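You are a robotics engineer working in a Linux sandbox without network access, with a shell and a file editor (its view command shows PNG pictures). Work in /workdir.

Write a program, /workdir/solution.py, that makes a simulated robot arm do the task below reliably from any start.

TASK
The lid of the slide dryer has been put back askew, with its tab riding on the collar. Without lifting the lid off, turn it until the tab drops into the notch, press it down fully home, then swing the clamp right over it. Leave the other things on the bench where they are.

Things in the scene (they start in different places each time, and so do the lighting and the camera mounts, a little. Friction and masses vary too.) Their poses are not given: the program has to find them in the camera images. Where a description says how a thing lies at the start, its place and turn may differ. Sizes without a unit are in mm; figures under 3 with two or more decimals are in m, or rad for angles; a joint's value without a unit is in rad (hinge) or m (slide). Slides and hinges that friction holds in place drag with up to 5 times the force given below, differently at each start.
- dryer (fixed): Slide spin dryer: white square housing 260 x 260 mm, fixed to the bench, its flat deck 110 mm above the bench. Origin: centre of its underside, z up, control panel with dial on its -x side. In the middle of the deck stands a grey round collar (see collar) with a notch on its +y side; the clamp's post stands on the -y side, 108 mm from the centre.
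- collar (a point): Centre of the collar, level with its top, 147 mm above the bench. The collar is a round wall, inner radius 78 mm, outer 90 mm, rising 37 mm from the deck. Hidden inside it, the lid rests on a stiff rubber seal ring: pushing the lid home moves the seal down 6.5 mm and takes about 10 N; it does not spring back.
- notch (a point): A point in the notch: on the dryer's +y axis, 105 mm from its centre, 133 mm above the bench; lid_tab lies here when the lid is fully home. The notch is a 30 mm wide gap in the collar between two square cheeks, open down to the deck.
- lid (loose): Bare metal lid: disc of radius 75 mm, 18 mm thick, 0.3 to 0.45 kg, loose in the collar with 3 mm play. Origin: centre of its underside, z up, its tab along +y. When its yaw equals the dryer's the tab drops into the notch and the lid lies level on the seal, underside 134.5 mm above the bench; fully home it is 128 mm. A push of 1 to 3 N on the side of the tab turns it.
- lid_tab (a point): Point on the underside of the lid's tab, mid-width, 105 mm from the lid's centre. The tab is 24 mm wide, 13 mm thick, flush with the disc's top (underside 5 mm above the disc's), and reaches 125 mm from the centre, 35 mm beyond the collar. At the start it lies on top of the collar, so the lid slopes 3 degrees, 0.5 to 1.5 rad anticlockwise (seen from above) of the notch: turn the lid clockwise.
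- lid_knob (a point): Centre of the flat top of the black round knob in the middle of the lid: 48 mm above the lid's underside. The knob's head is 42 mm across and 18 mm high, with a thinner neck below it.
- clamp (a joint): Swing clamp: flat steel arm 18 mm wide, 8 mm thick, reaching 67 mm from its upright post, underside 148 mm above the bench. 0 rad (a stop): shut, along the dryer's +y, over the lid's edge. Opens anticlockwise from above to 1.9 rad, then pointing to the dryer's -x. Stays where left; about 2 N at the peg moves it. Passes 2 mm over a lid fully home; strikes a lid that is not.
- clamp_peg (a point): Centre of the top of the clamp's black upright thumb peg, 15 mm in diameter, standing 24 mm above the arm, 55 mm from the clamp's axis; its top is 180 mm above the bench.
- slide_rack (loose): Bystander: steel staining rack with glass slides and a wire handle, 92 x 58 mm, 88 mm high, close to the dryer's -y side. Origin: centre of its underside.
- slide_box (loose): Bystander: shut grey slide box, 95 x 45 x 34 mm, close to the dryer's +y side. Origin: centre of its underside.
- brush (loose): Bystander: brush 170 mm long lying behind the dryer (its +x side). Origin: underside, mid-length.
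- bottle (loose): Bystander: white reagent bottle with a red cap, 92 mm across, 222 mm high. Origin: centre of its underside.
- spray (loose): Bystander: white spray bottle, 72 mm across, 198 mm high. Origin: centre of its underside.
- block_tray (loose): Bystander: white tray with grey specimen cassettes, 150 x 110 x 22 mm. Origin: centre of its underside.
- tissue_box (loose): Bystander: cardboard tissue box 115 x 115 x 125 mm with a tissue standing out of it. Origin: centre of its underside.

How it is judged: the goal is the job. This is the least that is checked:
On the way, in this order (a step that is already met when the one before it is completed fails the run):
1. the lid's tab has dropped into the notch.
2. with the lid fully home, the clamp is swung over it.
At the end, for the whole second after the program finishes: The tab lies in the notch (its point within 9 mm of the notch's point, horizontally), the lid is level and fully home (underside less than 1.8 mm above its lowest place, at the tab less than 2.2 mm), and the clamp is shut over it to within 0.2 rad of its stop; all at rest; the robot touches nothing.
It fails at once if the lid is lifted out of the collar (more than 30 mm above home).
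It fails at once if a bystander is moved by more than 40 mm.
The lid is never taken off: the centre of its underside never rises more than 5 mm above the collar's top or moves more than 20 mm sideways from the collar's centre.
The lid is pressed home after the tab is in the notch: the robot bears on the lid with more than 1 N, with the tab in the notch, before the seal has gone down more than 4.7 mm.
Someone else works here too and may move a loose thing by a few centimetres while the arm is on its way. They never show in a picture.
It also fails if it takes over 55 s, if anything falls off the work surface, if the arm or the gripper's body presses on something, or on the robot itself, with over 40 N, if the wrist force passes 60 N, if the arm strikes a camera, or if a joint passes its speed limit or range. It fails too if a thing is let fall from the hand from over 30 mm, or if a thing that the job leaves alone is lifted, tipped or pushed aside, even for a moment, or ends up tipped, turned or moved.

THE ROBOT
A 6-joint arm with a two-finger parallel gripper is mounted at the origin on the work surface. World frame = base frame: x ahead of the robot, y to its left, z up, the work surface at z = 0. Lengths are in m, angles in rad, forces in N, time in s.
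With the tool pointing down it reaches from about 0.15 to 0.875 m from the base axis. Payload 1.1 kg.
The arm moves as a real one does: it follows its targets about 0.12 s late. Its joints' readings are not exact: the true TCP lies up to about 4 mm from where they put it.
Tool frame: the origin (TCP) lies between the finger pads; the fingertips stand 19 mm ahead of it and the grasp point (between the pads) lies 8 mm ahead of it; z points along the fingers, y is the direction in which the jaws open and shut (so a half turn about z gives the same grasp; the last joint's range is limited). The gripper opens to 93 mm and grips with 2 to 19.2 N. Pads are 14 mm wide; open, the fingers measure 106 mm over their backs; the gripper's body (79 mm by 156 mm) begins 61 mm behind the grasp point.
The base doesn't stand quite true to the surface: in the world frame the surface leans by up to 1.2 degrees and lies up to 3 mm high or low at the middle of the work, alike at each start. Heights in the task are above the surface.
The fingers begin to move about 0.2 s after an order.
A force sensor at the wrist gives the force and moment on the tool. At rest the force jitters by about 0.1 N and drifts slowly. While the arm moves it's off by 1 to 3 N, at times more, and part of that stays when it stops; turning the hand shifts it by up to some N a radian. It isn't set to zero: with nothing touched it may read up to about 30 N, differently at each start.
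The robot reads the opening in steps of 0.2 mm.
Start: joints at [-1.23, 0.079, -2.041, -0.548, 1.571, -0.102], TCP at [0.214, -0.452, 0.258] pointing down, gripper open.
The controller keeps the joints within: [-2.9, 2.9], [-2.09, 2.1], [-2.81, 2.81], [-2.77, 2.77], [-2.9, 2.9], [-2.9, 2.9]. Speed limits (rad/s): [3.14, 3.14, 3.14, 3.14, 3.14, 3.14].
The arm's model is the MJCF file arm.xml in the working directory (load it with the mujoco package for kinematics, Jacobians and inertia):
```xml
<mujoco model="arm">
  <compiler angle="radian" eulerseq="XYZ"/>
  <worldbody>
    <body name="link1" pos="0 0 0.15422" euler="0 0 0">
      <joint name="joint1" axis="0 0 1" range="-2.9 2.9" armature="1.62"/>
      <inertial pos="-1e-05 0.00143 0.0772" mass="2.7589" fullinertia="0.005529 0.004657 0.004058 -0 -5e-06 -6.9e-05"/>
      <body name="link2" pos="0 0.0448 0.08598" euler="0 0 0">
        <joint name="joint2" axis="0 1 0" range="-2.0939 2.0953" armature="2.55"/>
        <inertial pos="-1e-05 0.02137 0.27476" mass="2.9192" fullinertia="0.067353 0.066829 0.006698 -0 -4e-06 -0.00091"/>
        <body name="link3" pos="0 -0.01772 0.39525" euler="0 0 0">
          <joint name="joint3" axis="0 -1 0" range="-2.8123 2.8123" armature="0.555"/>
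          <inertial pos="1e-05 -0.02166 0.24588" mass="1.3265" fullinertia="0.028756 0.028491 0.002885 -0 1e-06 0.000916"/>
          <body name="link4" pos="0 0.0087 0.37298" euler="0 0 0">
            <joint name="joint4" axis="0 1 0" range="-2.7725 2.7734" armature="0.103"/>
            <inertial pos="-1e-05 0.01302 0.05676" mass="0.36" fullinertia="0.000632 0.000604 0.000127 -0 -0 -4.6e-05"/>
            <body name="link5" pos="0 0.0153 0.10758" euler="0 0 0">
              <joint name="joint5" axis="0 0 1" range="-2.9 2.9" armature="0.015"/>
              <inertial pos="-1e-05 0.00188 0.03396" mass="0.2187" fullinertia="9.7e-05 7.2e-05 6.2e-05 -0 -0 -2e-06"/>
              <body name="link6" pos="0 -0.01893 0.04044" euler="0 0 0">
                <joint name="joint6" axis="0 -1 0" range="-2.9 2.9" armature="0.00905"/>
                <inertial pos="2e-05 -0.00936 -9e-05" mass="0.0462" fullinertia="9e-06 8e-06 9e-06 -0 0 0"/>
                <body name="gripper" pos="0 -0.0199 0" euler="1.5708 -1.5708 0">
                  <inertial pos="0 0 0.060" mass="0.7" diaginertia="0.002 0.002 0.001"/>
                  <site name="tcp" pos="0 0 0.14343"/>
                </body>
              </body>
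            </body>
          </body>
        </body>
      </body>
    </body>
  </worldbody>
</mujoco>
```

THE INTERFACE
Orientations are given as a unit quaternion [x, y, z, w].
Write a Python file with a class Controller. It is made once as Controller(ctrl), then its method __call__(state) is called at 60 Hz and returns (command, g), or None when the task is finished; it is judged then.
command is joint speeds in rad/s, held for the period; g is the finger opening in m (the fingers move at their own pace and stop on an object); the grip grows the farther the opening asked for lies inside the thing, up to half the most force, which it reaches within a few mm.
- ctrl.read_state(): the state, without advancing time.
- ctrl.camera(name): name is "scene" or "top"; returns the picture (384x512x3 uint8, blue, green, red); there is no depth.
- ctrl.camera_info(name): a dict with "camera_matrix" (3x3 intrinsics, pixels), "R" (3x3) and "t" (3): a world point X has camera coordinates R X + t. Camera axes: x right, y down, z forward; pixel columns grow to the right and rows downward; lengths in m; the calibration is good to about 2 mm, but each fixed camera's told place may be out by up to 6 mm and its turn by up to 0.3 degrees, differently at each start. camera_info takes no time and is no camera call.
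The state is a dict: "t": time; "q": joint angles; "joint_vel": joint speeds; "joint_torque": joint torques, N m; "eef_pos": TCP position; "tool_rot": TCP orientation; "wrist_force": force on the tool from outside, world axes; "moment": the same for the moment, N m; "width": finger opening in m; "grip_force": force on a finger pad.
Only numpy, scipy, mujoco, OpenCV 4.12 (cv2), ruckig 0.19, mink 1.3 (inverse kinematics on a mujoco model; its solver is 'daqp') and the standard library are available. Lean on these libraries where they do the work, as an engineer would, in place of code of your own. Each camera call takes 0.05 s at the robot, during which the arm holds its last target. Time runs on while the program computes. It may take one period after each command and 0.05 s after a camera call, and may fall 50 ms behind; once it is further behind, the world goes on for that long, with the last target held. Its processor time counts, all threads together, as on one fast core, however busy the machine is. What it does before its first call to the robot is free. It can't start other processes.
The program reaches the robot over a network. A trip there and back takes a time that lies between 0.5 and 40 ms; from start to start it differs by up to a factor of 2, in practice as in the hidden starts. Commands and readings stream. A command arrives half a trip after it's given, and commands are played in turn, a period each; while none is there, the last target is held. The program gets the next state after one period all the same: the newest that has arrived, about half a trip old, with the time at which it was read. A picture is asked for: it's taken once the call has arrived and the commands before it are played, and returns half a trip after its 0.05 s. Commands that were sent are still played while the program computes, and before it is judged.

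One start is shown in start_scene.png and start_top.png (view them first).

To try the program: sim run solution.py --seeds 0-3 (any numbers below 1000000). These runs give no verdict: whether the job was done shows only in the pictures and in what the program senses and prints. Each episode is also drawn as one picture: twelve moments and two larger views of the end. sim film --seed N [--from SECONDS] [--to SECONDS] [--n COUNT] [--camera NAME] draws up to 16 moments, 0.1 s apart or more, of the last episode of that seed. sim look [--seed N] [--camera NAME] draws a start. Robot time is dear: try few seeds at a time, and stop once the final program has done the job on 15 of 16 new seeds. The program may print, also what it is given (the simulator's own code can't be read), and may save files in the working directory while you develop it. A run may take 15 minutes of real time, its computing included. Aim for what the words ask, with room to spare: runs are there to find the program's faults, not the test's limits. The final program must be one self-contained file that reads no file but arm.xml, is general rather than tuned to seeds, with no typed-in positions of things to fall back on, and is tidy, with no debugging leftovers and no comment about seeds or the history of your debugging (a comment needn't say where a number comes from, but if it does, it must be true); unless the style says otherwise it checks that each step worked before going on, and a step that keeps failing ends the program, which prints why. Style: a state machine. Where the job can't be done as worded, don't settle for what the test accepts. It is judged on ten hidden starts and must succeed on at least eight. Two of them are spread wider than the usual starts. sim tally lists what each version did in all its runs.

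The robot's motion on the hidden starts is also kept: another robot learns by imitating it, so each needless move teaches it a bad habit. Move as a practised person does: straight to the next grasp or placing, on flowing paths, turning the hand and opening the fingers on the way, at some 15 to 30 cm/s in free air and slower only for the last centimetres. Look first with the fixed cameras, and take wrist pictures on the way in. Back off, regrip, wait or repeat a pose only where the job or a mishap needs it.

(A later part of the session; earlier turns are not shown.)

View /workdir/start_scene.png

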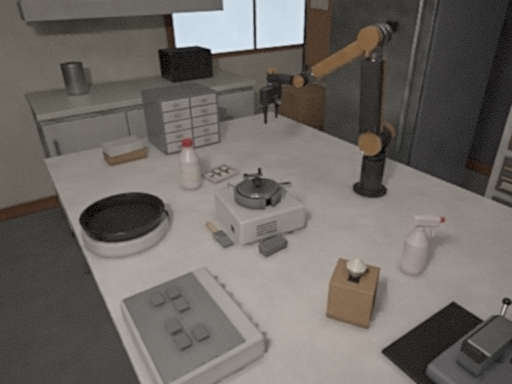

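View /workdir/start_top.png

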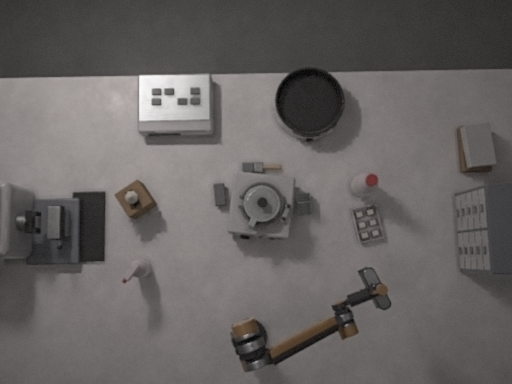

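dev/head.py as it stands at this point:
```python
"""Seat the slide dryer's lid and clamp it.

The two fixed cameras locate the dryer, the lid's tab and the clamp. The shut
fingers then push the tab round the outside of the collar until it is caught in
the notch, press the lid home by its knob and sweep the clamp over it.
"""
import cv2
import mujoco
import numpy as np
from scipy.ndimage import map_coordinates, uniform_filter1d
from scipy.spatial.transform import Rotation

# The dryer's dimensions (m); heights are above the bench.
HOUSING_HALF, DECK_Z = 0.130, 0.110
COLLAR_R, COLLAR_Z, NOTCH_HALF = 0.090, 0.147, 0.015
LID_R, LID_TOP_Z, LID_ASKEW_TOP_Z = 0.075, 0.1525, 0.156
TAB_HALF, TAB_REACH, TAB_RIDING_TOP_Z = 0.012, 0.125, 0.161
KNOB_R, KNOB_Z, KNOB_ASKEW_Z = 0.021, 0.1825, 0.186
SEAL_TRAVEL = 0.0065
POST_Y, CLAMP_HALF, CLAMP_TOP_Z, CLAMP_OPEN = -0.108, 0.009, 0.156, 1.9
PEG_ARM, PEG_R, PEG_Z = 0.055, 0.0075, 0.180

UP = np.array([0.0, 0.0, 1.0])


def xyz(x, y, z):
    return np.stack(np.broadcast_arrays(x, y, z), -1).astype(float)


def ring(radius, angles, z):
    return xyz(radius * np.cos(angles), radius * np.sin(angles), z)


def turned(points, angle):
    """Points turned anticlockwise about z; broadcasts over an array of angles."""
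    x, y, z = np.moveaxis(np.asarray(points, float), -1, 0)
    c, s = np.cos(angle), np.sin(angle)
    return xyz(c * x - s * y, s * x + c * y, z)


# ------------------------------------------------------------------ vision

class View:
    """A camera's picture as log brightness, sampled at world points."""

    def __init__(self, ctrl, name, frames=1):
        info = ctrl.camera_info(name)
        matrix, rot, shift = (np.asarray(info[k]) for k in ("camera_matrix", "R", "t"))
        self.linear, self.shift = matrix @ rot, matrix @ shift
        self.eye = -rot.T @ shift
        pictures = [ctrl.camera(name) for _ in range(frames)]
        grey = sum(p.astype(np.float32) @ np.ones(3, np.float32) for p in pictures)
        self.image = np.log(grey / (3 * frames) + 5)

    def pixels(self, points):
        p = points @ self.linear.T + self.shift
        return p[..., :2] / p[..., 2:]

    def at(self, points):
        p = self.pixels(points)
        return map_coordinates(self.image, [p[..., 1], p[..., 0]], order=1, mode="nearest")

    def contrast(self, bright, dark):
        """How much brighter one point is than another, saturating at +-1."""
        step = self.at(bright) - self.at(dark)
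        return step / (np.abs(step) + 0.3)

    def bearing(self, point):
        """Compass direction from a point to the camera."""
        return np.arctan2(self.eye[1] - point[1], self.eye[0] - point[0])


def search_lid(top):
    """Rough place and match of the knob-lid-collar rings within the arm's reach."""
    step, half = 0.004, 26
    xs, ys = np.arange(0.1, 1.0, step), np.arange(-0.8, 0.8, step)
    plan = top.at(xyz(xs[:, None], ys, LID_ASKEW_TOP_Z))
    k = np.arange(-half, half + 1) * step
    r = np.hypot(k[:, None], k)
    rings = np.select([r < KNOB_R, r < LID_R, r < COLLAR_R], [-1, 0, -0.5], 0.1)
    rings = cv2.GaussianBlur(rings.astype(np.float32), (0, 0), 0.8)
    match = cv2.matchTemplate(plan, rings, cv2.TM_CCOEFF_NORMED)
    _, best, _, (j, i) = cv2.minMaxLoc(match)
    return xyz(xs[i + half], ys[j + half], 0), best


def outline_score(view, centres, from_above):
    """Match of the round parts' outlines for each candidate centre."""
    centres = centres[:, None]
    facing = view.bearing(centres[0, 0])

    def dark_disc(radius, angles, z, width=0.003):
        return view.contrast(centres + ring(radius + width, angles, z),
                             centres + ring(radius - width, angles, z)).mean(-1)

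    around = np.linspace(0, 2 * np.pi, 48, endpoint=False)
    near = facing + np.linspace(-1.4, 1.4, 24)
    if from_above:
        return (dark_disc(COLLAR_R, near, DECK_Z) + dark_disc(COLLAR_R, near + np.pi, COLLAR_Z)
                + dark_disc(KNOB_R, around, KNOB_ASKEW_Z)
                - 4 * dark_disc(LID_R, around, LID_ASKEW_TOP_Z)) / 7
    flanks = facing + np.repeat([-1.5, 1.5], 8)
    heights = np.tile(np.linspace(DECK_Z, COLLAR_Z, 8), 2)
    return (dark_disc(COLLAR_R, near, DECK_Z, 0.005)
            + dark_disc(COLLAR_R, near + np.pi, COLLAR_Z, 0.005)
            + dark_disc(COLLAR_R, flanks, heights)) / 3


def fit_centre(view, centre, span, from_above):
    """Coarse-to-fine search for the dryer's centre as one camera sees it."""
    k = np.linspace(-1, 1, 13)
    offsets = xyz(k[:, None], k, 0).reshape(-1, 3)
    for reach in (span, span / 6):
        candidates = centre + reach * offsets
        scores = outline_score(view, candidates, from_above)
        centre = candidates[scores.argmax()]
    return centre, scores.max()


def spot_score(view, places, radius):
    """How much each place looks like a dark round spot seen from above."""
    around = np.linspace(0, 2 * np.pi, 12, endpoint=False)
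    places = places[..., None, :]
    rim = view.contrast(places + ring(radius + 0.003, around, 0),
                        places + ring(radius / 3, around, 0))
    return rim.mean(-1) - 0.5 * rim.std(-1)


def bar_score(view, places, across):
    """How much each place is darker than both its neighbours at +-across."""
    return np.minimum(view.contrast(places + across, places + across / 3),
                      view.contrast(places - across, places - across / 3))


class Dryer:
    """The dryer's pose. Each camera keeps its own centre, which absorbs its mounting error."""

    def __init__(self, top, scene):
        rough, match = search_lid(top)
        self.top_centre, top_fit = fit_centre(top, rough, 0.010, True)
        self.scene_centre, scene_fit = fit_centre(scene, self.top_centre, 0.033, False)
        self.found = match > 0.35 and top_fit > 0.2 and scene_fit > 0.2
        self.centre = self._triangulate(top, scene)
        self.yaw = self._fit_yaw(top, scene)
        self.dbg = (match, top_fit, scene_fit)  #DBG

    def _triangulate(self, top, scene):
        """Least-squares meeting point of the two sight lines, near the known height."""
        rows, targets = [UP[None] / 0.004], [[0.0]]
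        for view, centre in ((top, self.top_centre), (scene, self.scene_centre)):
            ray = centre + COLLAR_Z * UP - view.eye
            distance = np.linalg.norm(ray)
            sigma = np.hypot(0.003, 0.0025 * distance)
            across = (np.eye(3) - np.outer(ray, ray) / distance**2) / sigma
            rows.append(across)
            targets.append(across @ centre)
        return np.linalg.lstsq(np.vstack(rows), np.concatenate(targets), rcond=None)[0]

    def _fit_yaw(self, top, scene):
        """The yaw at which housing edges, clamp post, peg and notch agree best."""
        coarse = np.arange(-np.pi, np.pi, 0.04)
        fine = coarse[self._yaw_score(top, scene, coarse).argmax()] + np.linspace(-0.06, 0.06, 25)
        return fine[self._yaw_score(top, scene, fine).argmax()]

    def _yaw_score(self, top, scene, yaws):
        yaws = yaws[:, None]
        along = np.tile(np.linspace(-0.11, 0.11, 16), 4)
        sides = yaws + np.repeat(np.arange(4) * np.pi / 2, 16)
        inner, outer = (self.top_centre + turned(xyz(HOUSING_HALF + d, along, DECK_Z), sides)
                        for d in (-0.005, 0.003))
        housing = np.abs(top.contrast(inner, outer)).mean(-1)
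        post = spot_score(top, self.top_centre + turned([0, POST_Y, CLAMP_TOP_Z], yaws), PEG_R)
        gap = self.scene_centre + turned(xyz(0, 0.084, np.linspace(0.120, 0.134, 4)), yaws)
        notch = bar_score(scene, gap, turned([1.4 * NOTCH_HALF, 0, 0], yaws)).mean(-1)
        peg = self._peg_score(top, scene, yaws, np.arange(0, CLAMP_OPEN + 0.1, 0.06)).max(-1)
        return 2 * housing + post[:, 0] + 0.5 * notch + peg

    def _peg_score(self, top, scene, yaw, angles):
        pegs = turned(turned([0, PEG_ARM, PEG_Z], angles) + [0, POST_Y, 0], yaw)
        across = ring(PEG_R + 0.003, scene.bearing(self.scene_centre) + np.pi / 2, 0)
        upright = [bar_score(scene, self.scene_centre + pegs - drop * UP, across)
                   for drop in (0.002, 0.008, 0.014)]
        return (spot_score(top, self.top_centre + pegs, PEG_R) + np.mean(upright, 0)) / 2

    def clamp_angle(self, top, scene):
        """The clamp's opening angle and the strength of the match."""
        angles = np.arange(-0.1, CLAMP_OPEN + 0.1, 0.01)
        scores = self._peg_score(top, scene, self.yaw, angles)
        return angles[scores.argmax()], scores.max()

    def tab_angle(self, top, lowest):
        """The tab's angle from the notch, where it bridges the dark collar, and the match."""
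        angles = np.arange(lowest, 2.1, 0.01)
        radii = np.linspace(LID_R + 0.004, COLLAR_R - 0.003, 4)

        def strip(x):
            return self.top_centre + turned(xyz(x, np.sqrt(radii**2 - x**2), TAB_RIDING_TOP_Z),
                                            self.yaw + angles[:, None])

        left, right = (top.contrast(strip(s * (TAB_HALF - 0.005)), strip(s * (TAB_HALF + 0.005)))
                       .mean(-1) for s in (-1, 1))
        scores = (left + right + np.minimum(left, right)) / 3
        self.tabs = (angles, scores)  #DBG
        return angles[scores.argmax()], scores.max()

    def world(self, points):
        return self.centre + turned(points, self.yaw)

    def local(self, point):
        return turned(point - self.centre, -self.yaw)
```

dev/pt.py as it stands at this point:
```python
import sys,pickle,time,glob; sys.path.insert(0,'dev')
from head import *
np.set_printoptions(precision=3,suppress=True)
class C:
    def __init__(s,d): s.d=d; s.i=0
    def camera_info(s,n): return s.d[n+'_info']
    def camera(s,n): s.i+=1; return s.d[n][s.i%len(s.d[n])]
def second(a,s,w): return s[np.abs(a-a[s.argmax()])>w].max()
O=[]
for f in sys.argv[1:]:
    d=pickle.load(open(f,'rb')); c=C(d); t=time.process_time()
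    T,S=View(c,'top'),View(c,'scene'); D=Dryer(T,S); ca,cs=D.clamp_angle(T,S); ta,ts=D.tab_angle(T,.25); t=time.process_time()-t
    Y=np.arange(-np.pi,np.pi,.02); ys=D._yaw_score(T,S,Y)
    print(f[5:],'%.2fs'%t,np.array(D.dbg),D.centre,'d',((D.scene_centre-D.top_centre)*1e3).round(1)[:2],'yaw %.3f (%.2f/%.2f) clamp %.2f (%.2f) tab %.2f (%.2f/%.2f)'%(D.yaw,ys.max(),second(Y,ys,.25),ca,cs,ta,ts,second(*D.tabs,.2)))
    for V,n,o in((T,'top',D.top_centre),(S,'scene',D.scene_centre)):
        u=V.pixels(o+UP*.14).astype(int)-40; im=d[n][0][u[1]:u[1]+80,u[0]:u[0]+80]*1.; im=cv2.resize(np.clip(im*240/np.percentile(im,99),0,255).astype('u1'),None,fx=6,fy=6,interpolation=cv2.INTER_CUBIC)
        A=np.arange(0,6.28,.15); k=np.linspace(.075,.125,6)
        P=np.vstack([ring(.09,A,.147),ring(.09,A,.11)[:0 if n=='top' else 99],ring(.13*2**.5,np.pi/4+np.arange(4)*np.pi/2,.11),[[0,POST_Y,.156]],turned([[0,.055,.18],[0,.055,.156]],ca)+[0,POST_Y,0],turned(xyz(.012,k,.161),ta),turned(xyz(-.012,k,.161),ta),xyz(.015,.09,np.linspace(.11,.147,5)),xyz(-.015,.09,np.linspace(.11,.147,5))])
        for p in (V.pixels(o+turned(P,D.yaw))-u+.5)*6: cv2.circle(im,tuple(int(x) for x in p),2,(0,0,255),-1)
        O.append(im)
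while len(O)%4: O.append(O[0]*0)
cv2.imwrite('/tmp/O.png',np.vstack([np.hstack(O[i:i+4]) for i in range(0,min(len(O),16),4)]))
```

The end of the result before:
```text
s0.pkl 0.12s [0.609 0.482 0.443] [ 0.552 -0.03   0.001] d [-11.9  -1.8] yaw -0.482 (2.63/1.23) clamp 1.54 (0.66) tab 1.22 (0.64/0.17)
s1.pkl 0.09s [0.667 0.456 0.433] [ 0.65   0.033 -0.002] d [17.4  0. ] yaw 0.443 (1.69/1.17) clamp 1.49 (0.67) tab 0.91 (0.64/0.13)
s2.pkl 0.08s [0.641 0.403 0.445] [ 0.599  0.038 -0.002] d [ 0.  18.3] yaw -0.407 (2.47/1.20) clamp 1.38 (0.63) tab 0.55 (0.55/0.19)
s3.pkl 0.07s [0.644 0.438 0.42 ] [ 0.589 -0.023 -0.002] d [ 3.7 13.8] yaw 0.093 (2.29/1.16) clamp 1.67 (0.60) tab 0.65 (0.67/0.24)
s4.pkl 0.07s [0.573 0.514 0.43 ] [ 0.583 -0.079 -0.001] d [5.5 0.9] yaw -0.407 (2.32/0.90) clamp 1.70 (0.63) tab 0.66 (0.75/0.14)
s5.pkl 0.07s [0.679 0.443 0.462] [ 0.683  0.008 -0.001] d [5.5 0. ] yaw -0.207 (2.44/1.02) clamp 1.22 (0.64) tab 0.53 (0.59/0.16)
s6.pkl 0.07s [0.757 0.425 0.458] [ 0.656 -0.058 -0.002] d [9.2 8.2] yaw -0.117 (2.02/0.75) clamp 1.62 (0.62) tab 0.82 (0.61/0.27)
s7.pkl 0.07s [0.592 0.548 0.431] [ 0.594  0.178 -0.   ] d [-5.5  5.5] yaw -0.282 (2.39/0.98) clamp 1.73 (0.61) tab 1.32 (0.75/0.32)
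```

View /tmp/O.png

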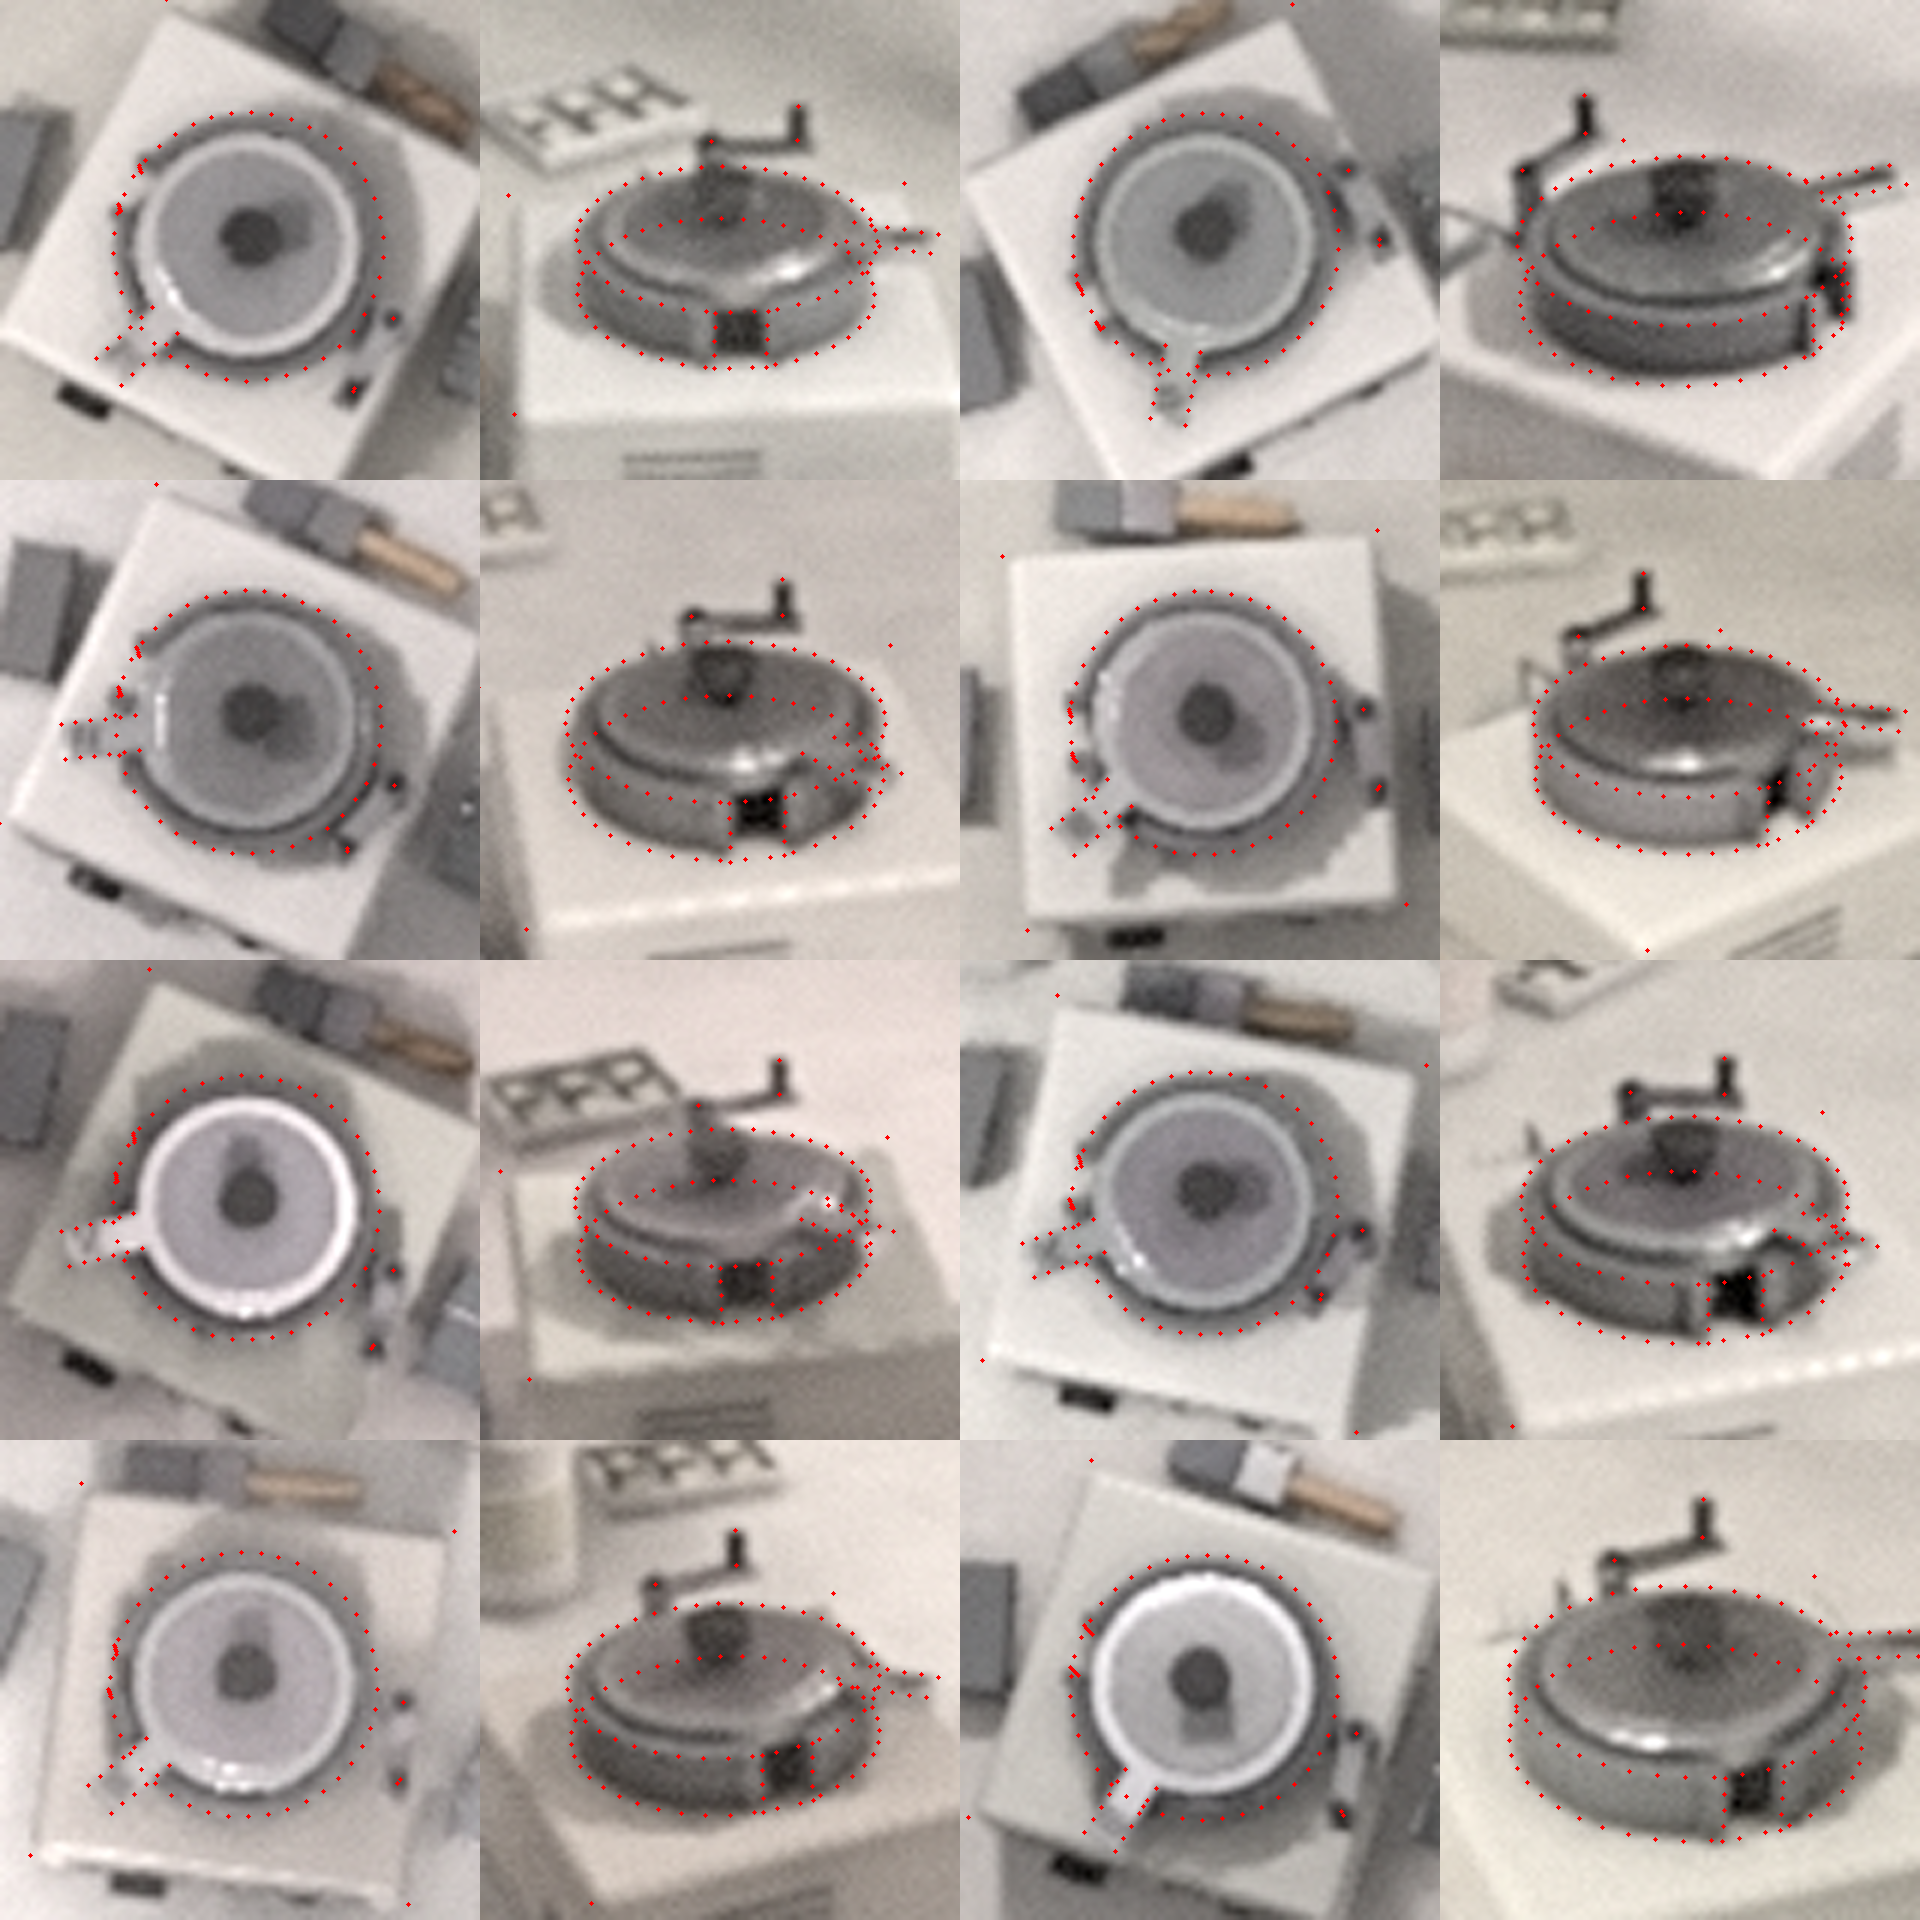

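```bash
cd /workdir; cat > dev/base.py <<'E'
import sys,pickle; sys.path.insert(0,'dev')
from head import *
class C:
    def __init__(s,d): s.d=d; s.i=0
    def camera_info(s,n): return s.d[n+'_info']
    def camera(s,n): s.i+=1; return s.d[n][s.i%len(s.d[n])]
rows=[]
for s in (0,1,2,6):
    d=pickle.load(open(f'data/s{s}.pkl','rb')); c=C(d); O=[]
    R=Rotation.from_quat(d['st']['tool_rot']).as_matrix(); e=d['st']['eef_pos']
    H=np.array([[0,y,z] for y in(-.05,.05) for z in(.019,0,-.02)]+[[x,y,-.053] for x in(-.0395,.0395) for y in (-.078,.078)]+[[0,0,-.143],[0,0,-.163]])@R.T+e
    B=np.vstack([ring(r,np.arange(0,6.28,.3),0) for r in(0,.08)]+[xyz(0,0,np.arange(0,.25,.05))])
    for n in('top','scene'):
        V=View(c,n)
        for o,P in((UP*.06,B),(e+UP*.06,H)):
            u=V.pixels(o).astype(int)-34; im=np.mean(d[n],0)[u[1]:u[1]+68,u[0]:u[0]+68]; im=cv2.resize(np.clip(im*240/np.percentile(im,99),0,255).astype('u1'),None,fx=7,fy=7,interpolation=cv2.INTER_CUBIC)
            for p in (V.pixels(P)-u+.5)*7: cv2.circle(im,tuple(int(x) for x in p),2,(0,0,255),-1)
            z=np.zeros((476,476,3),'u1'); z[:im.shape[0],:im.shape[1]]=im; O.append(z)
    rows.append(np.hstack(O))
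cv2.imwrite('/tmp/B.png',np.vstack(rows))
E
python dev/base.py
```

View /tmp/B.png

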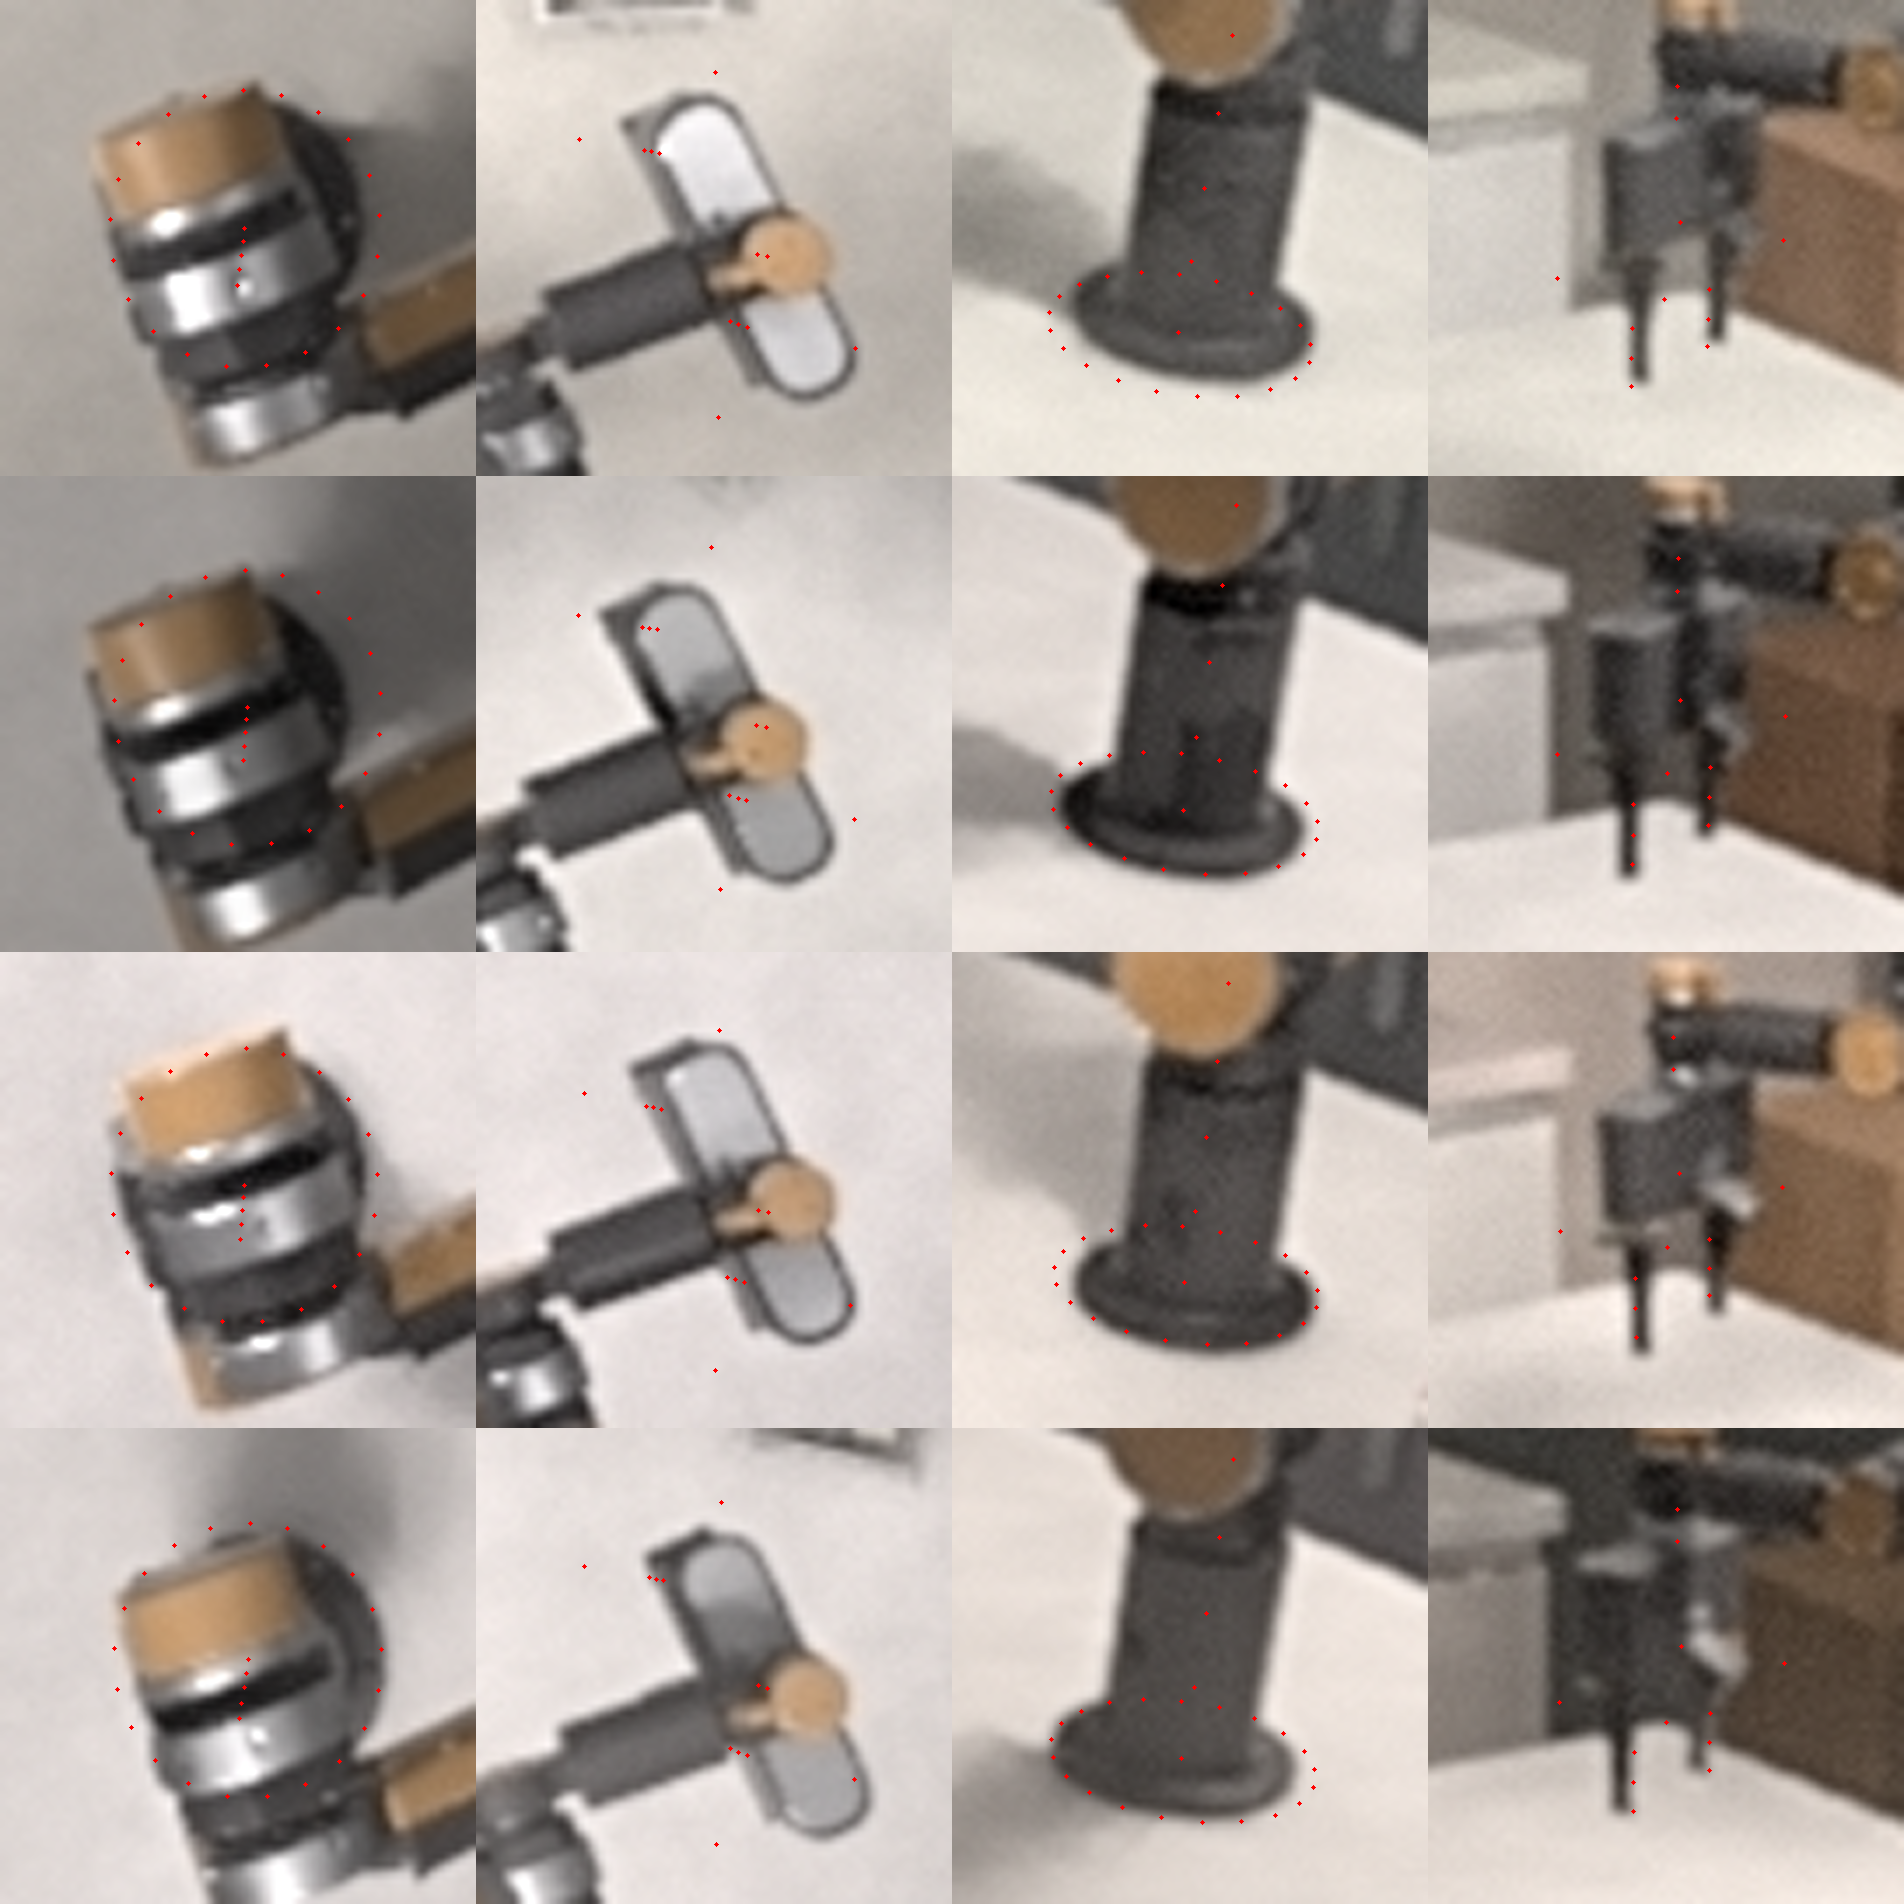

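```bash
cd /workdir; python - <<'E'
s=open('dev/head.py').read()
a=s.index('    def __init__(self, ctrl, name, frames=1)'); b=s.index('    def bearing')
s=s[:a]+'''    def __init__(self, ctrl, name):
        info = ctrl.camera_info(name)
        matrix, rot, shift = (np.asarray(info[k]) for k in ("camera_matrix", "R", "t"))
        self.linear = matrix @ rot
        self.eye = -rot.T @ shift
        blue, green, red = cv2.split(ctrl.camera(name).astype(np.float32) + 5)
        self.brightness = np.log(blue + green + red)
        self.orange = np.log(red / blue)

    def pixels(self, points):
        p = (points - self.eye) @ self.linear.T
        return p[..., :2] / p[..., 2:]

    def jacobian(self, point):
        """Pixel motion per metre of a point's motion."""
        return (self.pixels(point + 1e-4 * np.eye(3)) - self.pixels(point)).T / 1e-4

    def at(self, points):
        return sample(self.brightness, self.pixels(points))

    def contrast(self, bright, dark):
        """How much brighter one point is than another."""
        return saturate(self.at(bright) - self.at(dark))

    def outline_shift(self, image, high, low):
        """The pixel shift that best puts an edge between each pair of points, and its match."""
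        high, low = self.pixels(high), self.pixels(low)

        def score(shifts):
            shifts = shifts[:, None, :2]
            return saturate(sample(image, high + shifts) - sample(image, low + shifts)).mean(-1)

        shift, match = grid_search(score, np.zeros(3), 6.0)
        return shift[:2], match

'''+s[b:]
s=s.replace('''class View:
    """A camera's picture as log brightness, sampled at world points."""
''','''def sample(image, pixels):
    return map_coordinates(image, [pixels[..., 1], pixels[..., 0]], order=1, mode="nearest")


def saturate(step):
    """Squash a difference of logarithms to +-1, so that no single glint or shadow dominates."""
    return step / (np.abs(step) + 0.3)


def grid_search(score, best, span):
    """Maximise a score over x and y, coarse to fine."""
    k = np.linspace(-1, 1, 13)
    offsets = xyz(k[:, None], k, 0).reshape(-1, 3)
    for reach in (span, span / 6):
        candidates = best + reach * offsets
        scores = score(candidates)
        best = candidates[scores.argmax()]
    return best, scores.max()


class View:
    """A fresh picture from one camera, sampled at world points."""
''')
a=s.index('def fit_centre'); b=s.index('def spot_score')
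s=s[:a]+'''def sight_wrist_cap(top, tcp, tool):
    """The orange cap above the last joint, as (place, pixel shift, match)."""
    cap = tcp - CAP_BEHIND_TCP * tool[:, 2]
    around = np.linspace(0, 2 * np.pi, 32, endpoint=False)
    inner, outer = (cap + ring(CAP_R + d, around, 0) for d in (-0.003, 0.003))
    return cap, *top.outline_shift(top.orange, inner, outer)


def sight_base(scene):
    """The robot's dark foot against the bench, as (place, pixel shift, match)."""
    foot = np.zeros(3)
    near = scene.bearing(foot) + np.linspace(-1.7, 1.7, 32)
    inner, outer = (ring(FOOT_R + d, near, 0) for d in (-0.006, 0.006))
    return foot, *scene.outline_shift(scene.brightness, outer, inner)


def sight_fingertips(scene, tcp, tool, width):
    """The open fingers' dark ends against the bench, as (place, pixel shift, match)."""
    tip = tcp + TIP_AHEAD * tool[:, 2]
    ends = tip + np.array([-1, 1])[:, None, None] * (width + FINGER_HALF) / 2 * tool[:, 1]
    plane = np.array([ring(1, scene.bearing(tip) + np.pi / 2, 0), UP]) / 1000
    inner = np.array([[-2, 5], [2, 5], [-2, 11], [2, 11], [0, 4], [0, 4]]) @ plane
    outer = np.array([[-9, 5], [9, 5], [-9, 11], [9, 11], [0, -5], [0, -5]]) @ plane
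    return tip, *scene.outline_shift(scene.brightness, (ends + outer).reshape(-1, 3),
                                     (ends + inner).reshape(-1, 3))


'''+s[b:]
a=s.index('    def __init__(self, top, scene):'); b=s.index('    def _fit_yaw')
s=s[:a]+'''    def __init__(self, top, scene, state):
        rough, match = search_lid(top)
        self.top_centre, top_fit = grid_search(
            lambda c: outline_score(top, c, True), rough, 0.010)
        self.scene_centre, scene_fit = grid_search(
            lambda c: outline_score(scene, c, False), self.top_centre, 0.036)
        self.found = match > 0.35 and top_fit > 0.2 and scene_fit > 0.2
        self.centre = self._triangulate(top, scene, state)
        self.yaw = self._fit_yaw(top, scene)
        self.dbg = (match, top_fit, scene_fit)  #DBG

    def _triangulate(self, top, scene, state):
        """Solve for the centre and both cameras' mounting errors, with the robot as landmark.

        The unknowns are the centre's offset from top_centre, then a shift and a turn per camera.
        """
        tcp = np.asarray(state["eef_pos"])
        tool = Rotation.from_quat(state["tool_rot"]).as_matrix()
        cameras = [
            (top, self.top_centre, [sight_wrist_cap(top, tcp, tool)]),
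            (scene, self.scene_centre,
             [sight_base(scene), sight_fingertips(scene, tcp, tool, state["width"])]),
        ]
        self.marks = cameras[0][2] + cameras[1][2]  #DBG
        spread = np.array([1, 1, 0.004] + 2 * ([0.003] * 3 + [0.0026] * 3))
        rows, targets = [np.diag(1 / spread)], [np.zeros(15)]
        for k, (view, centre, landmarks) in enumerate(cameras):
            collar = self.top_centre + COLLAR_Z * UP
            sightings = [(collar, view.pixels(centre + COLLAR_Z * UP) - view.pixels(collar), True)]
            sightings += [(place, shift, False) for place, shift, match in landmarks if match > 0.4]
            for place, shift, on_dryer in sightings:
                jac = view.jacobian(place)
                row = np.zeros((2, 15))
                row[:, :3] = jac * on_dryer
                row[:, 3 + 6 * k:9 + 6 * k] = np.hstack(
                    [jac, jac @ np.cross(np.eye(3), place - view.eye)])
                rows.append(row / PIXEL_NOISE)
                targets.append(shift / PIXEL_NOISE)
        solution = np.linalg.lstsq(np.vstack(rows), np.concatenate(targets), rcond=None)[0]
        self.chi = np.sum((np.vstack(rows) @ solution - np.concatenate(targets))**2)  #DBG
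        return self.top_centre + solution[:3]

'''+s[b:]
s=s.replace('UP = np.array','''# The robot's dimensions (m); the cap and the foot are measured from pictures.
TIP_AHEAD, FINGER_HALF = 0.019, 0.0065
CAP_BEHIND_TCP, CAP_R, FOOT_R = 0.21, 0.020, 0.073

PIXEL_NOISE = 0.4
UP = np.array''')
open('dev/head.py','w').write(s)
s=open('dev/pt.py').read().replace('Dryer(T,S)',"Dryer(T,S,d['st'])").replace("    for V,n,o in","    print('     chi %.1f'%D.chi,[(m[1].round(1),round(float(m[2]),2)) for m in D.marks])\n    for V,n,o in")
open('dev/pt.py','w').write(s)
E
python dev/pt.py data/s?.pkl
cat > dev/fit.py <<'E'
import sys,pickle,glob; sys.path.insert(0,'dev')
import head; from head import *
class C:
    def __init__(s,d): s.d=d
    def camera_info(s,n): return s.d[n+'_info']
    def camera(s,n): return s.d[n][0]
D=[pickle.load(open(f,'rb')) for f in sorted(glob.glob('data/s?.pkl'))]; V=[(View(C(d),'top'),View(C(d),'scene'),d['st']) for d in D]
for n,vals in(('CAP_R',np.arange(.018,.025,.001)),('FOOT_R',np.arange(.069,.078,.001)),('CAP_BEHIND_TCP',np.arange(.19,.245,.005))):
    o=getattr(head,n)
    for v in vals:
        setattr(head,n,v); R=[Dryer(*x) for x in V]; print(n,round(v,3),np.mean([r.chi for r in R]).round(2),np.mean([[m[2] for m in r.marks] for r in R],0).round(3),np.mean([[m[1] for m in r.marks] for r in R],0).round(2).ravel())
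    setattr(head,n,o)
# cap height from the scene view
for T,S,st in V:
    r=Dryer(T,S,st); h=np.arange(.16,.25,.005); p=S.pixels(st['eef_pos']+h[:,None]*UP)+r.marks[2][1]
    print(sample(S.orange,p).round(1))
E
python dev/fit.py
```

```text
s0.pkl 0.08s [0.609 0.482 0.443] [ 0.555 -0.029 -0.   ] d [-12.  -2.] yaw -0.482 (2.63/1.23) clamp 1.54 (0.66) tab 1.22 (0.64/0.17)
     chi 4.1 [(array([-2.5, -1.2]), 0.31), (array([ 1.7, -1.7]), 0.69), (array([ 1.2, -1. ]), 0.7)]
s1.pkl 0.08s [0.667 0.456 0.432] [0.651 0.029 0.   ] d [17. -1.] yaw 0.443 (1.69/1.16) clamp 1.49 (0.66) tab 0.91 (0.64/0.13)
     chi 5.9 [(array([-5.3,  1.2]), 0.32), (array([-0.3,  1.2]), 0.76), (array([-0.7,  1.5]), 0.72)]
s2.pkl 0.05s [0.641 0.403 0.445] [ 0.598  0.035 -0.   ] d [ 1. 18.] yaw -0.407 (2.43/1.19) clamp 1.38 (0.62) tab 0.55 (0.55/0.19)
     chi 4.4 [(array([ 0.2, -1. ]), 0.3), (array([0.8, 1.7]), 0.73), (array([0.8, 2.2]), 0.68)]
s3.pkl 0.06s [0.644 0.438 0.42 ] [ 0.587 -0.018 -0.004] d [ 4. 14.] yaw 0.093 (2.29/1.15) clamp 1.67 (0.61) tab 0.65 (0.67/0.24)
     chi 3.6 [(array([ 0.5, -0.3]), 0.32), (array([-0.7,  0. ]), 0.72), (array([-0.8, -0.2]), 0.65)]
s4.pkl 0.05s [0.573 0.514 0.43 ] [ 0.587 -0.076 -0.004] d [6. 1.] yaw -0.407 (2.31/0.89) clamp 1.69 (0.63) tab 0.66 (0.75/0.14)
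     chi 4.0 [(array([-2. ,  1.5]), 0.36), (array([ 0.3, -1.2]), 0.66), (array([-0.3, -1.3]), 0.63)]
s5.pkl 0.05s [0.679 0.443 0.462] [ 0.683  0.013 -0.003] d [ 5. -1.] yaw -0.212 (2.47/1.01) clamp 1.21 (0.65) tab 0.53 (0.59/0.16)
     chi 4.8 [(array([-2.2,  0.3]), 0.31), (array([-1. , -1.7]), 0.74), (array([-1.5, -1.7]), 0.71)]
s6.pkl 0.05s [0.757 0.425 0.458] [ 0.653 -0.054 -0.003] d [9. 8.] yaw -0.117 (2.02/0.76) clamp 1.62 (0.62) tab 0.82 (0.61/0.27)
     chi 4.5 [(array([ 1.5, -0.2]), 0.3), (array([-1.5,  0.2]), 0.66), (array([-1.8, -0.3]), 0.67)]
s7.pkl 0.05s [0.592 0.548 0.431] [ 0.597  0.178 -0.001] d [-5.  6.] yaw -0.282 (2.39/0.99) clamp 1.73 (0.61) tab 1.32 (0.75/0.32)
     chi 2.6 [(array([0.8, 0.7]), 0.33), (array([ 1.8, -0.5]), 0.63), (array([ 1.2, -0.5]), 0.57)]
CAP_R 0.018 4.12 [0.296 0.696 0.672] [ 0.08  0.02  0.17 -0.21 -0.19 -0.23]
CAP_R 0.019 4.12 [0.304 0.696 0.672] [-1.1   0.25  0.17 -0.21 -0.19 -0.23]
CAP_R 0.02 4.12 [0.319 0.696 0.672] [-1.17  0.12  0.17 -0.21 -0.19 -0.23]
CAP_R 0.021 4.12 [0.332 0.696 0.672] [-1.25 -0.17  0.17 -0.21 -0.19 -0.23]
CAP_R 0.022 4.12 [0.34  0.696 0.672] [-1.13 -0.02  0.17 -0.21 -0.19 -0.23]
CAP_R 0.023 4.12 [0.338 0.696 0.672] [-1.06  0.02  0.17 -0.21 -0.19 -0.23]
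CAP_R 0.024 4.12 [0.326 0.696 0.672] [-1.06  0.21  0.17 -0.21 -0.19 -0.23]
CAP_R 0.025 4.12 [0.307 0.696 0.672] [-1.13  0.46  0.17 -0.21 -0.19 -0.23]
FOOT_R 0.069 4.66 [0.319 0.683 0.672] [-1.17  0.12  0.1   0.33 -0.19 -0.23]
FOOT_R 0.07 4.4 [0.319 0.689 0.672] [-1.17  0.12  0.1   0.21 -0.19 -0.23]
FOOT_R 0.071 4.23 [0.319 0.693 0.672] [-1.17  0.12  0.12  0.04 -0.19 -0.23]
FOOT_R 0.072 4.04 [0.319 0.695 0.672] [-1.17  0.12  0.12 -0.1  -0.19 -0.23]
FOOT_R 0.073 4.12 [0.319 0.696 0.672] [-1.17  0.12  0.17 -0.21 -0.19 -0.23]
FOOT_R 0.074 4.23 [0.319 0.695 0.672] [-1.17  0.12  0.19 -0.38 -0.19 -0.23]
FOOT_R 0.075 4.36 [0.319 0.691 0.672] [-1.17  0.12  0.17 -0.5  -0.19 -0.23]
FOOT_R 0.076 4.73 [0.319 0.685 0.672] [-1.17  0.12  0.21 -0.65 -0.19 -0.23]
FOOT_R 0.077 5.31 [0.319 0.676 0.672] [-1.17  0.12  0.25 -0.81 -0.19 -0.23]
CAP_BEHIND_TCP 0.19 4.12 [0.314 0.696 0.672] [ 0.21  0.5   0.17 -0.21 -0.19 -0.23]
CAP_BEHIND_TCP 0.195 4.12 [0.315 0.696 0.672] [-0.15  0.4   0.17 -0.21 -0.19 -0.23]
CAP_BEHIND_TCP 0.2 4.12 [0.316 0.696 0.672] [-0.48  0.29  0.17 -0.21 -0.19 -0.23]
CAP_BEHIND_TCP 0.205 4.12 [0.318 0.696 0.672] [-0.85  0.17  0.17 -0.21 -0.19 -0.23]
CAP_BEHIND_TCP 0.21 4.12 [0.319 0.696 0.672] [-1.17  0.12  0.17 -0.21 -0.19 -0.23]
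CAP_BEHIND_TCP 0.215 4.12 [0.32  0.696 0.672] [-1.56  0.04  0.17 -0.21 -0.19 -0.23]
CAP_BEHIND_TCP 0.22 4.12 [0.322 0.696 0.672] [-2.17 -0.29  0.17 -0.21 -0.19 -0.23]
CAP_BEHIND_TCP 0.225 4.12 [0.323 0.696 0.672] [-2.48 -0.33  0.17 -0.21 -0.19 -0.23]
CAP_BEHIND_TCP 0.23 4.12 [0.324 0.696 0.672] [-2.9  -0.46  0.17 -0.21 -0.19 -0.23]
CAP_BEHIND_TCP 0.235 4.12 [0.325 0.696 0.672] [-3.21 -0.58  0.17 -0.21 -0.19 -0.23]
CAP_BEHIND_TCP 0.24 4.12 [0.325 0.696 0.672] [-3.52 -0.63  0.17 -0.21 -0.19 -0.23]
[0.1 0.1 0.1 0.1 0.1 0.1 0.2 0.2 0.3 0.4 0.3 0.3 0.3 0.2 0.2 0.1 0.1 0.1]
[0.1 0.1 0.1 0.1 0.1 0.2 0.2 0.2 0.3 0.4 0.3 0.3 0.3 0.3 0.2 0.1 0.1 0.1]
[0.1 0.1 0.1 0.1 0.1 0.2 0.2 0.2 0.3 0.4 0.3 0.3 0.3 0.2 0.2 0.2 0.1 0.1]
[0.1 0.1 0.1 0.1 0.1 0.2 0.2 0.3 0.3 0.4 0.4 0.3 0.3 0.3 0.2 0.1 0.  0. ]
[0.1 0.1 0.1 0.1 0.1 0.1 0.2 0.2 0.4 0.5 0.4 0.3 0.3 0.3 0.3 0.2 0.2 0.2]
[0.1 0.  0.1 0.1 0.1 0.2 0.2 0.3 0.3 0.4 0.4 0.3 0.3 0.2 0.1 0.  0.  0. ]
[0.1 0.1 0.2 0.1 0.1 0.3 0.2 0.2 0.4 0.5 0.4 0.3 0.3 0.4 0.3 0.2 0.1 0.1]
[0.1 0.1 0.1 0.1 0.1 0.1 0.2 0.2 0.3 0.4 0.4 0.4 0.3 0.3 0.2 0.2 0.2 0.2]
```

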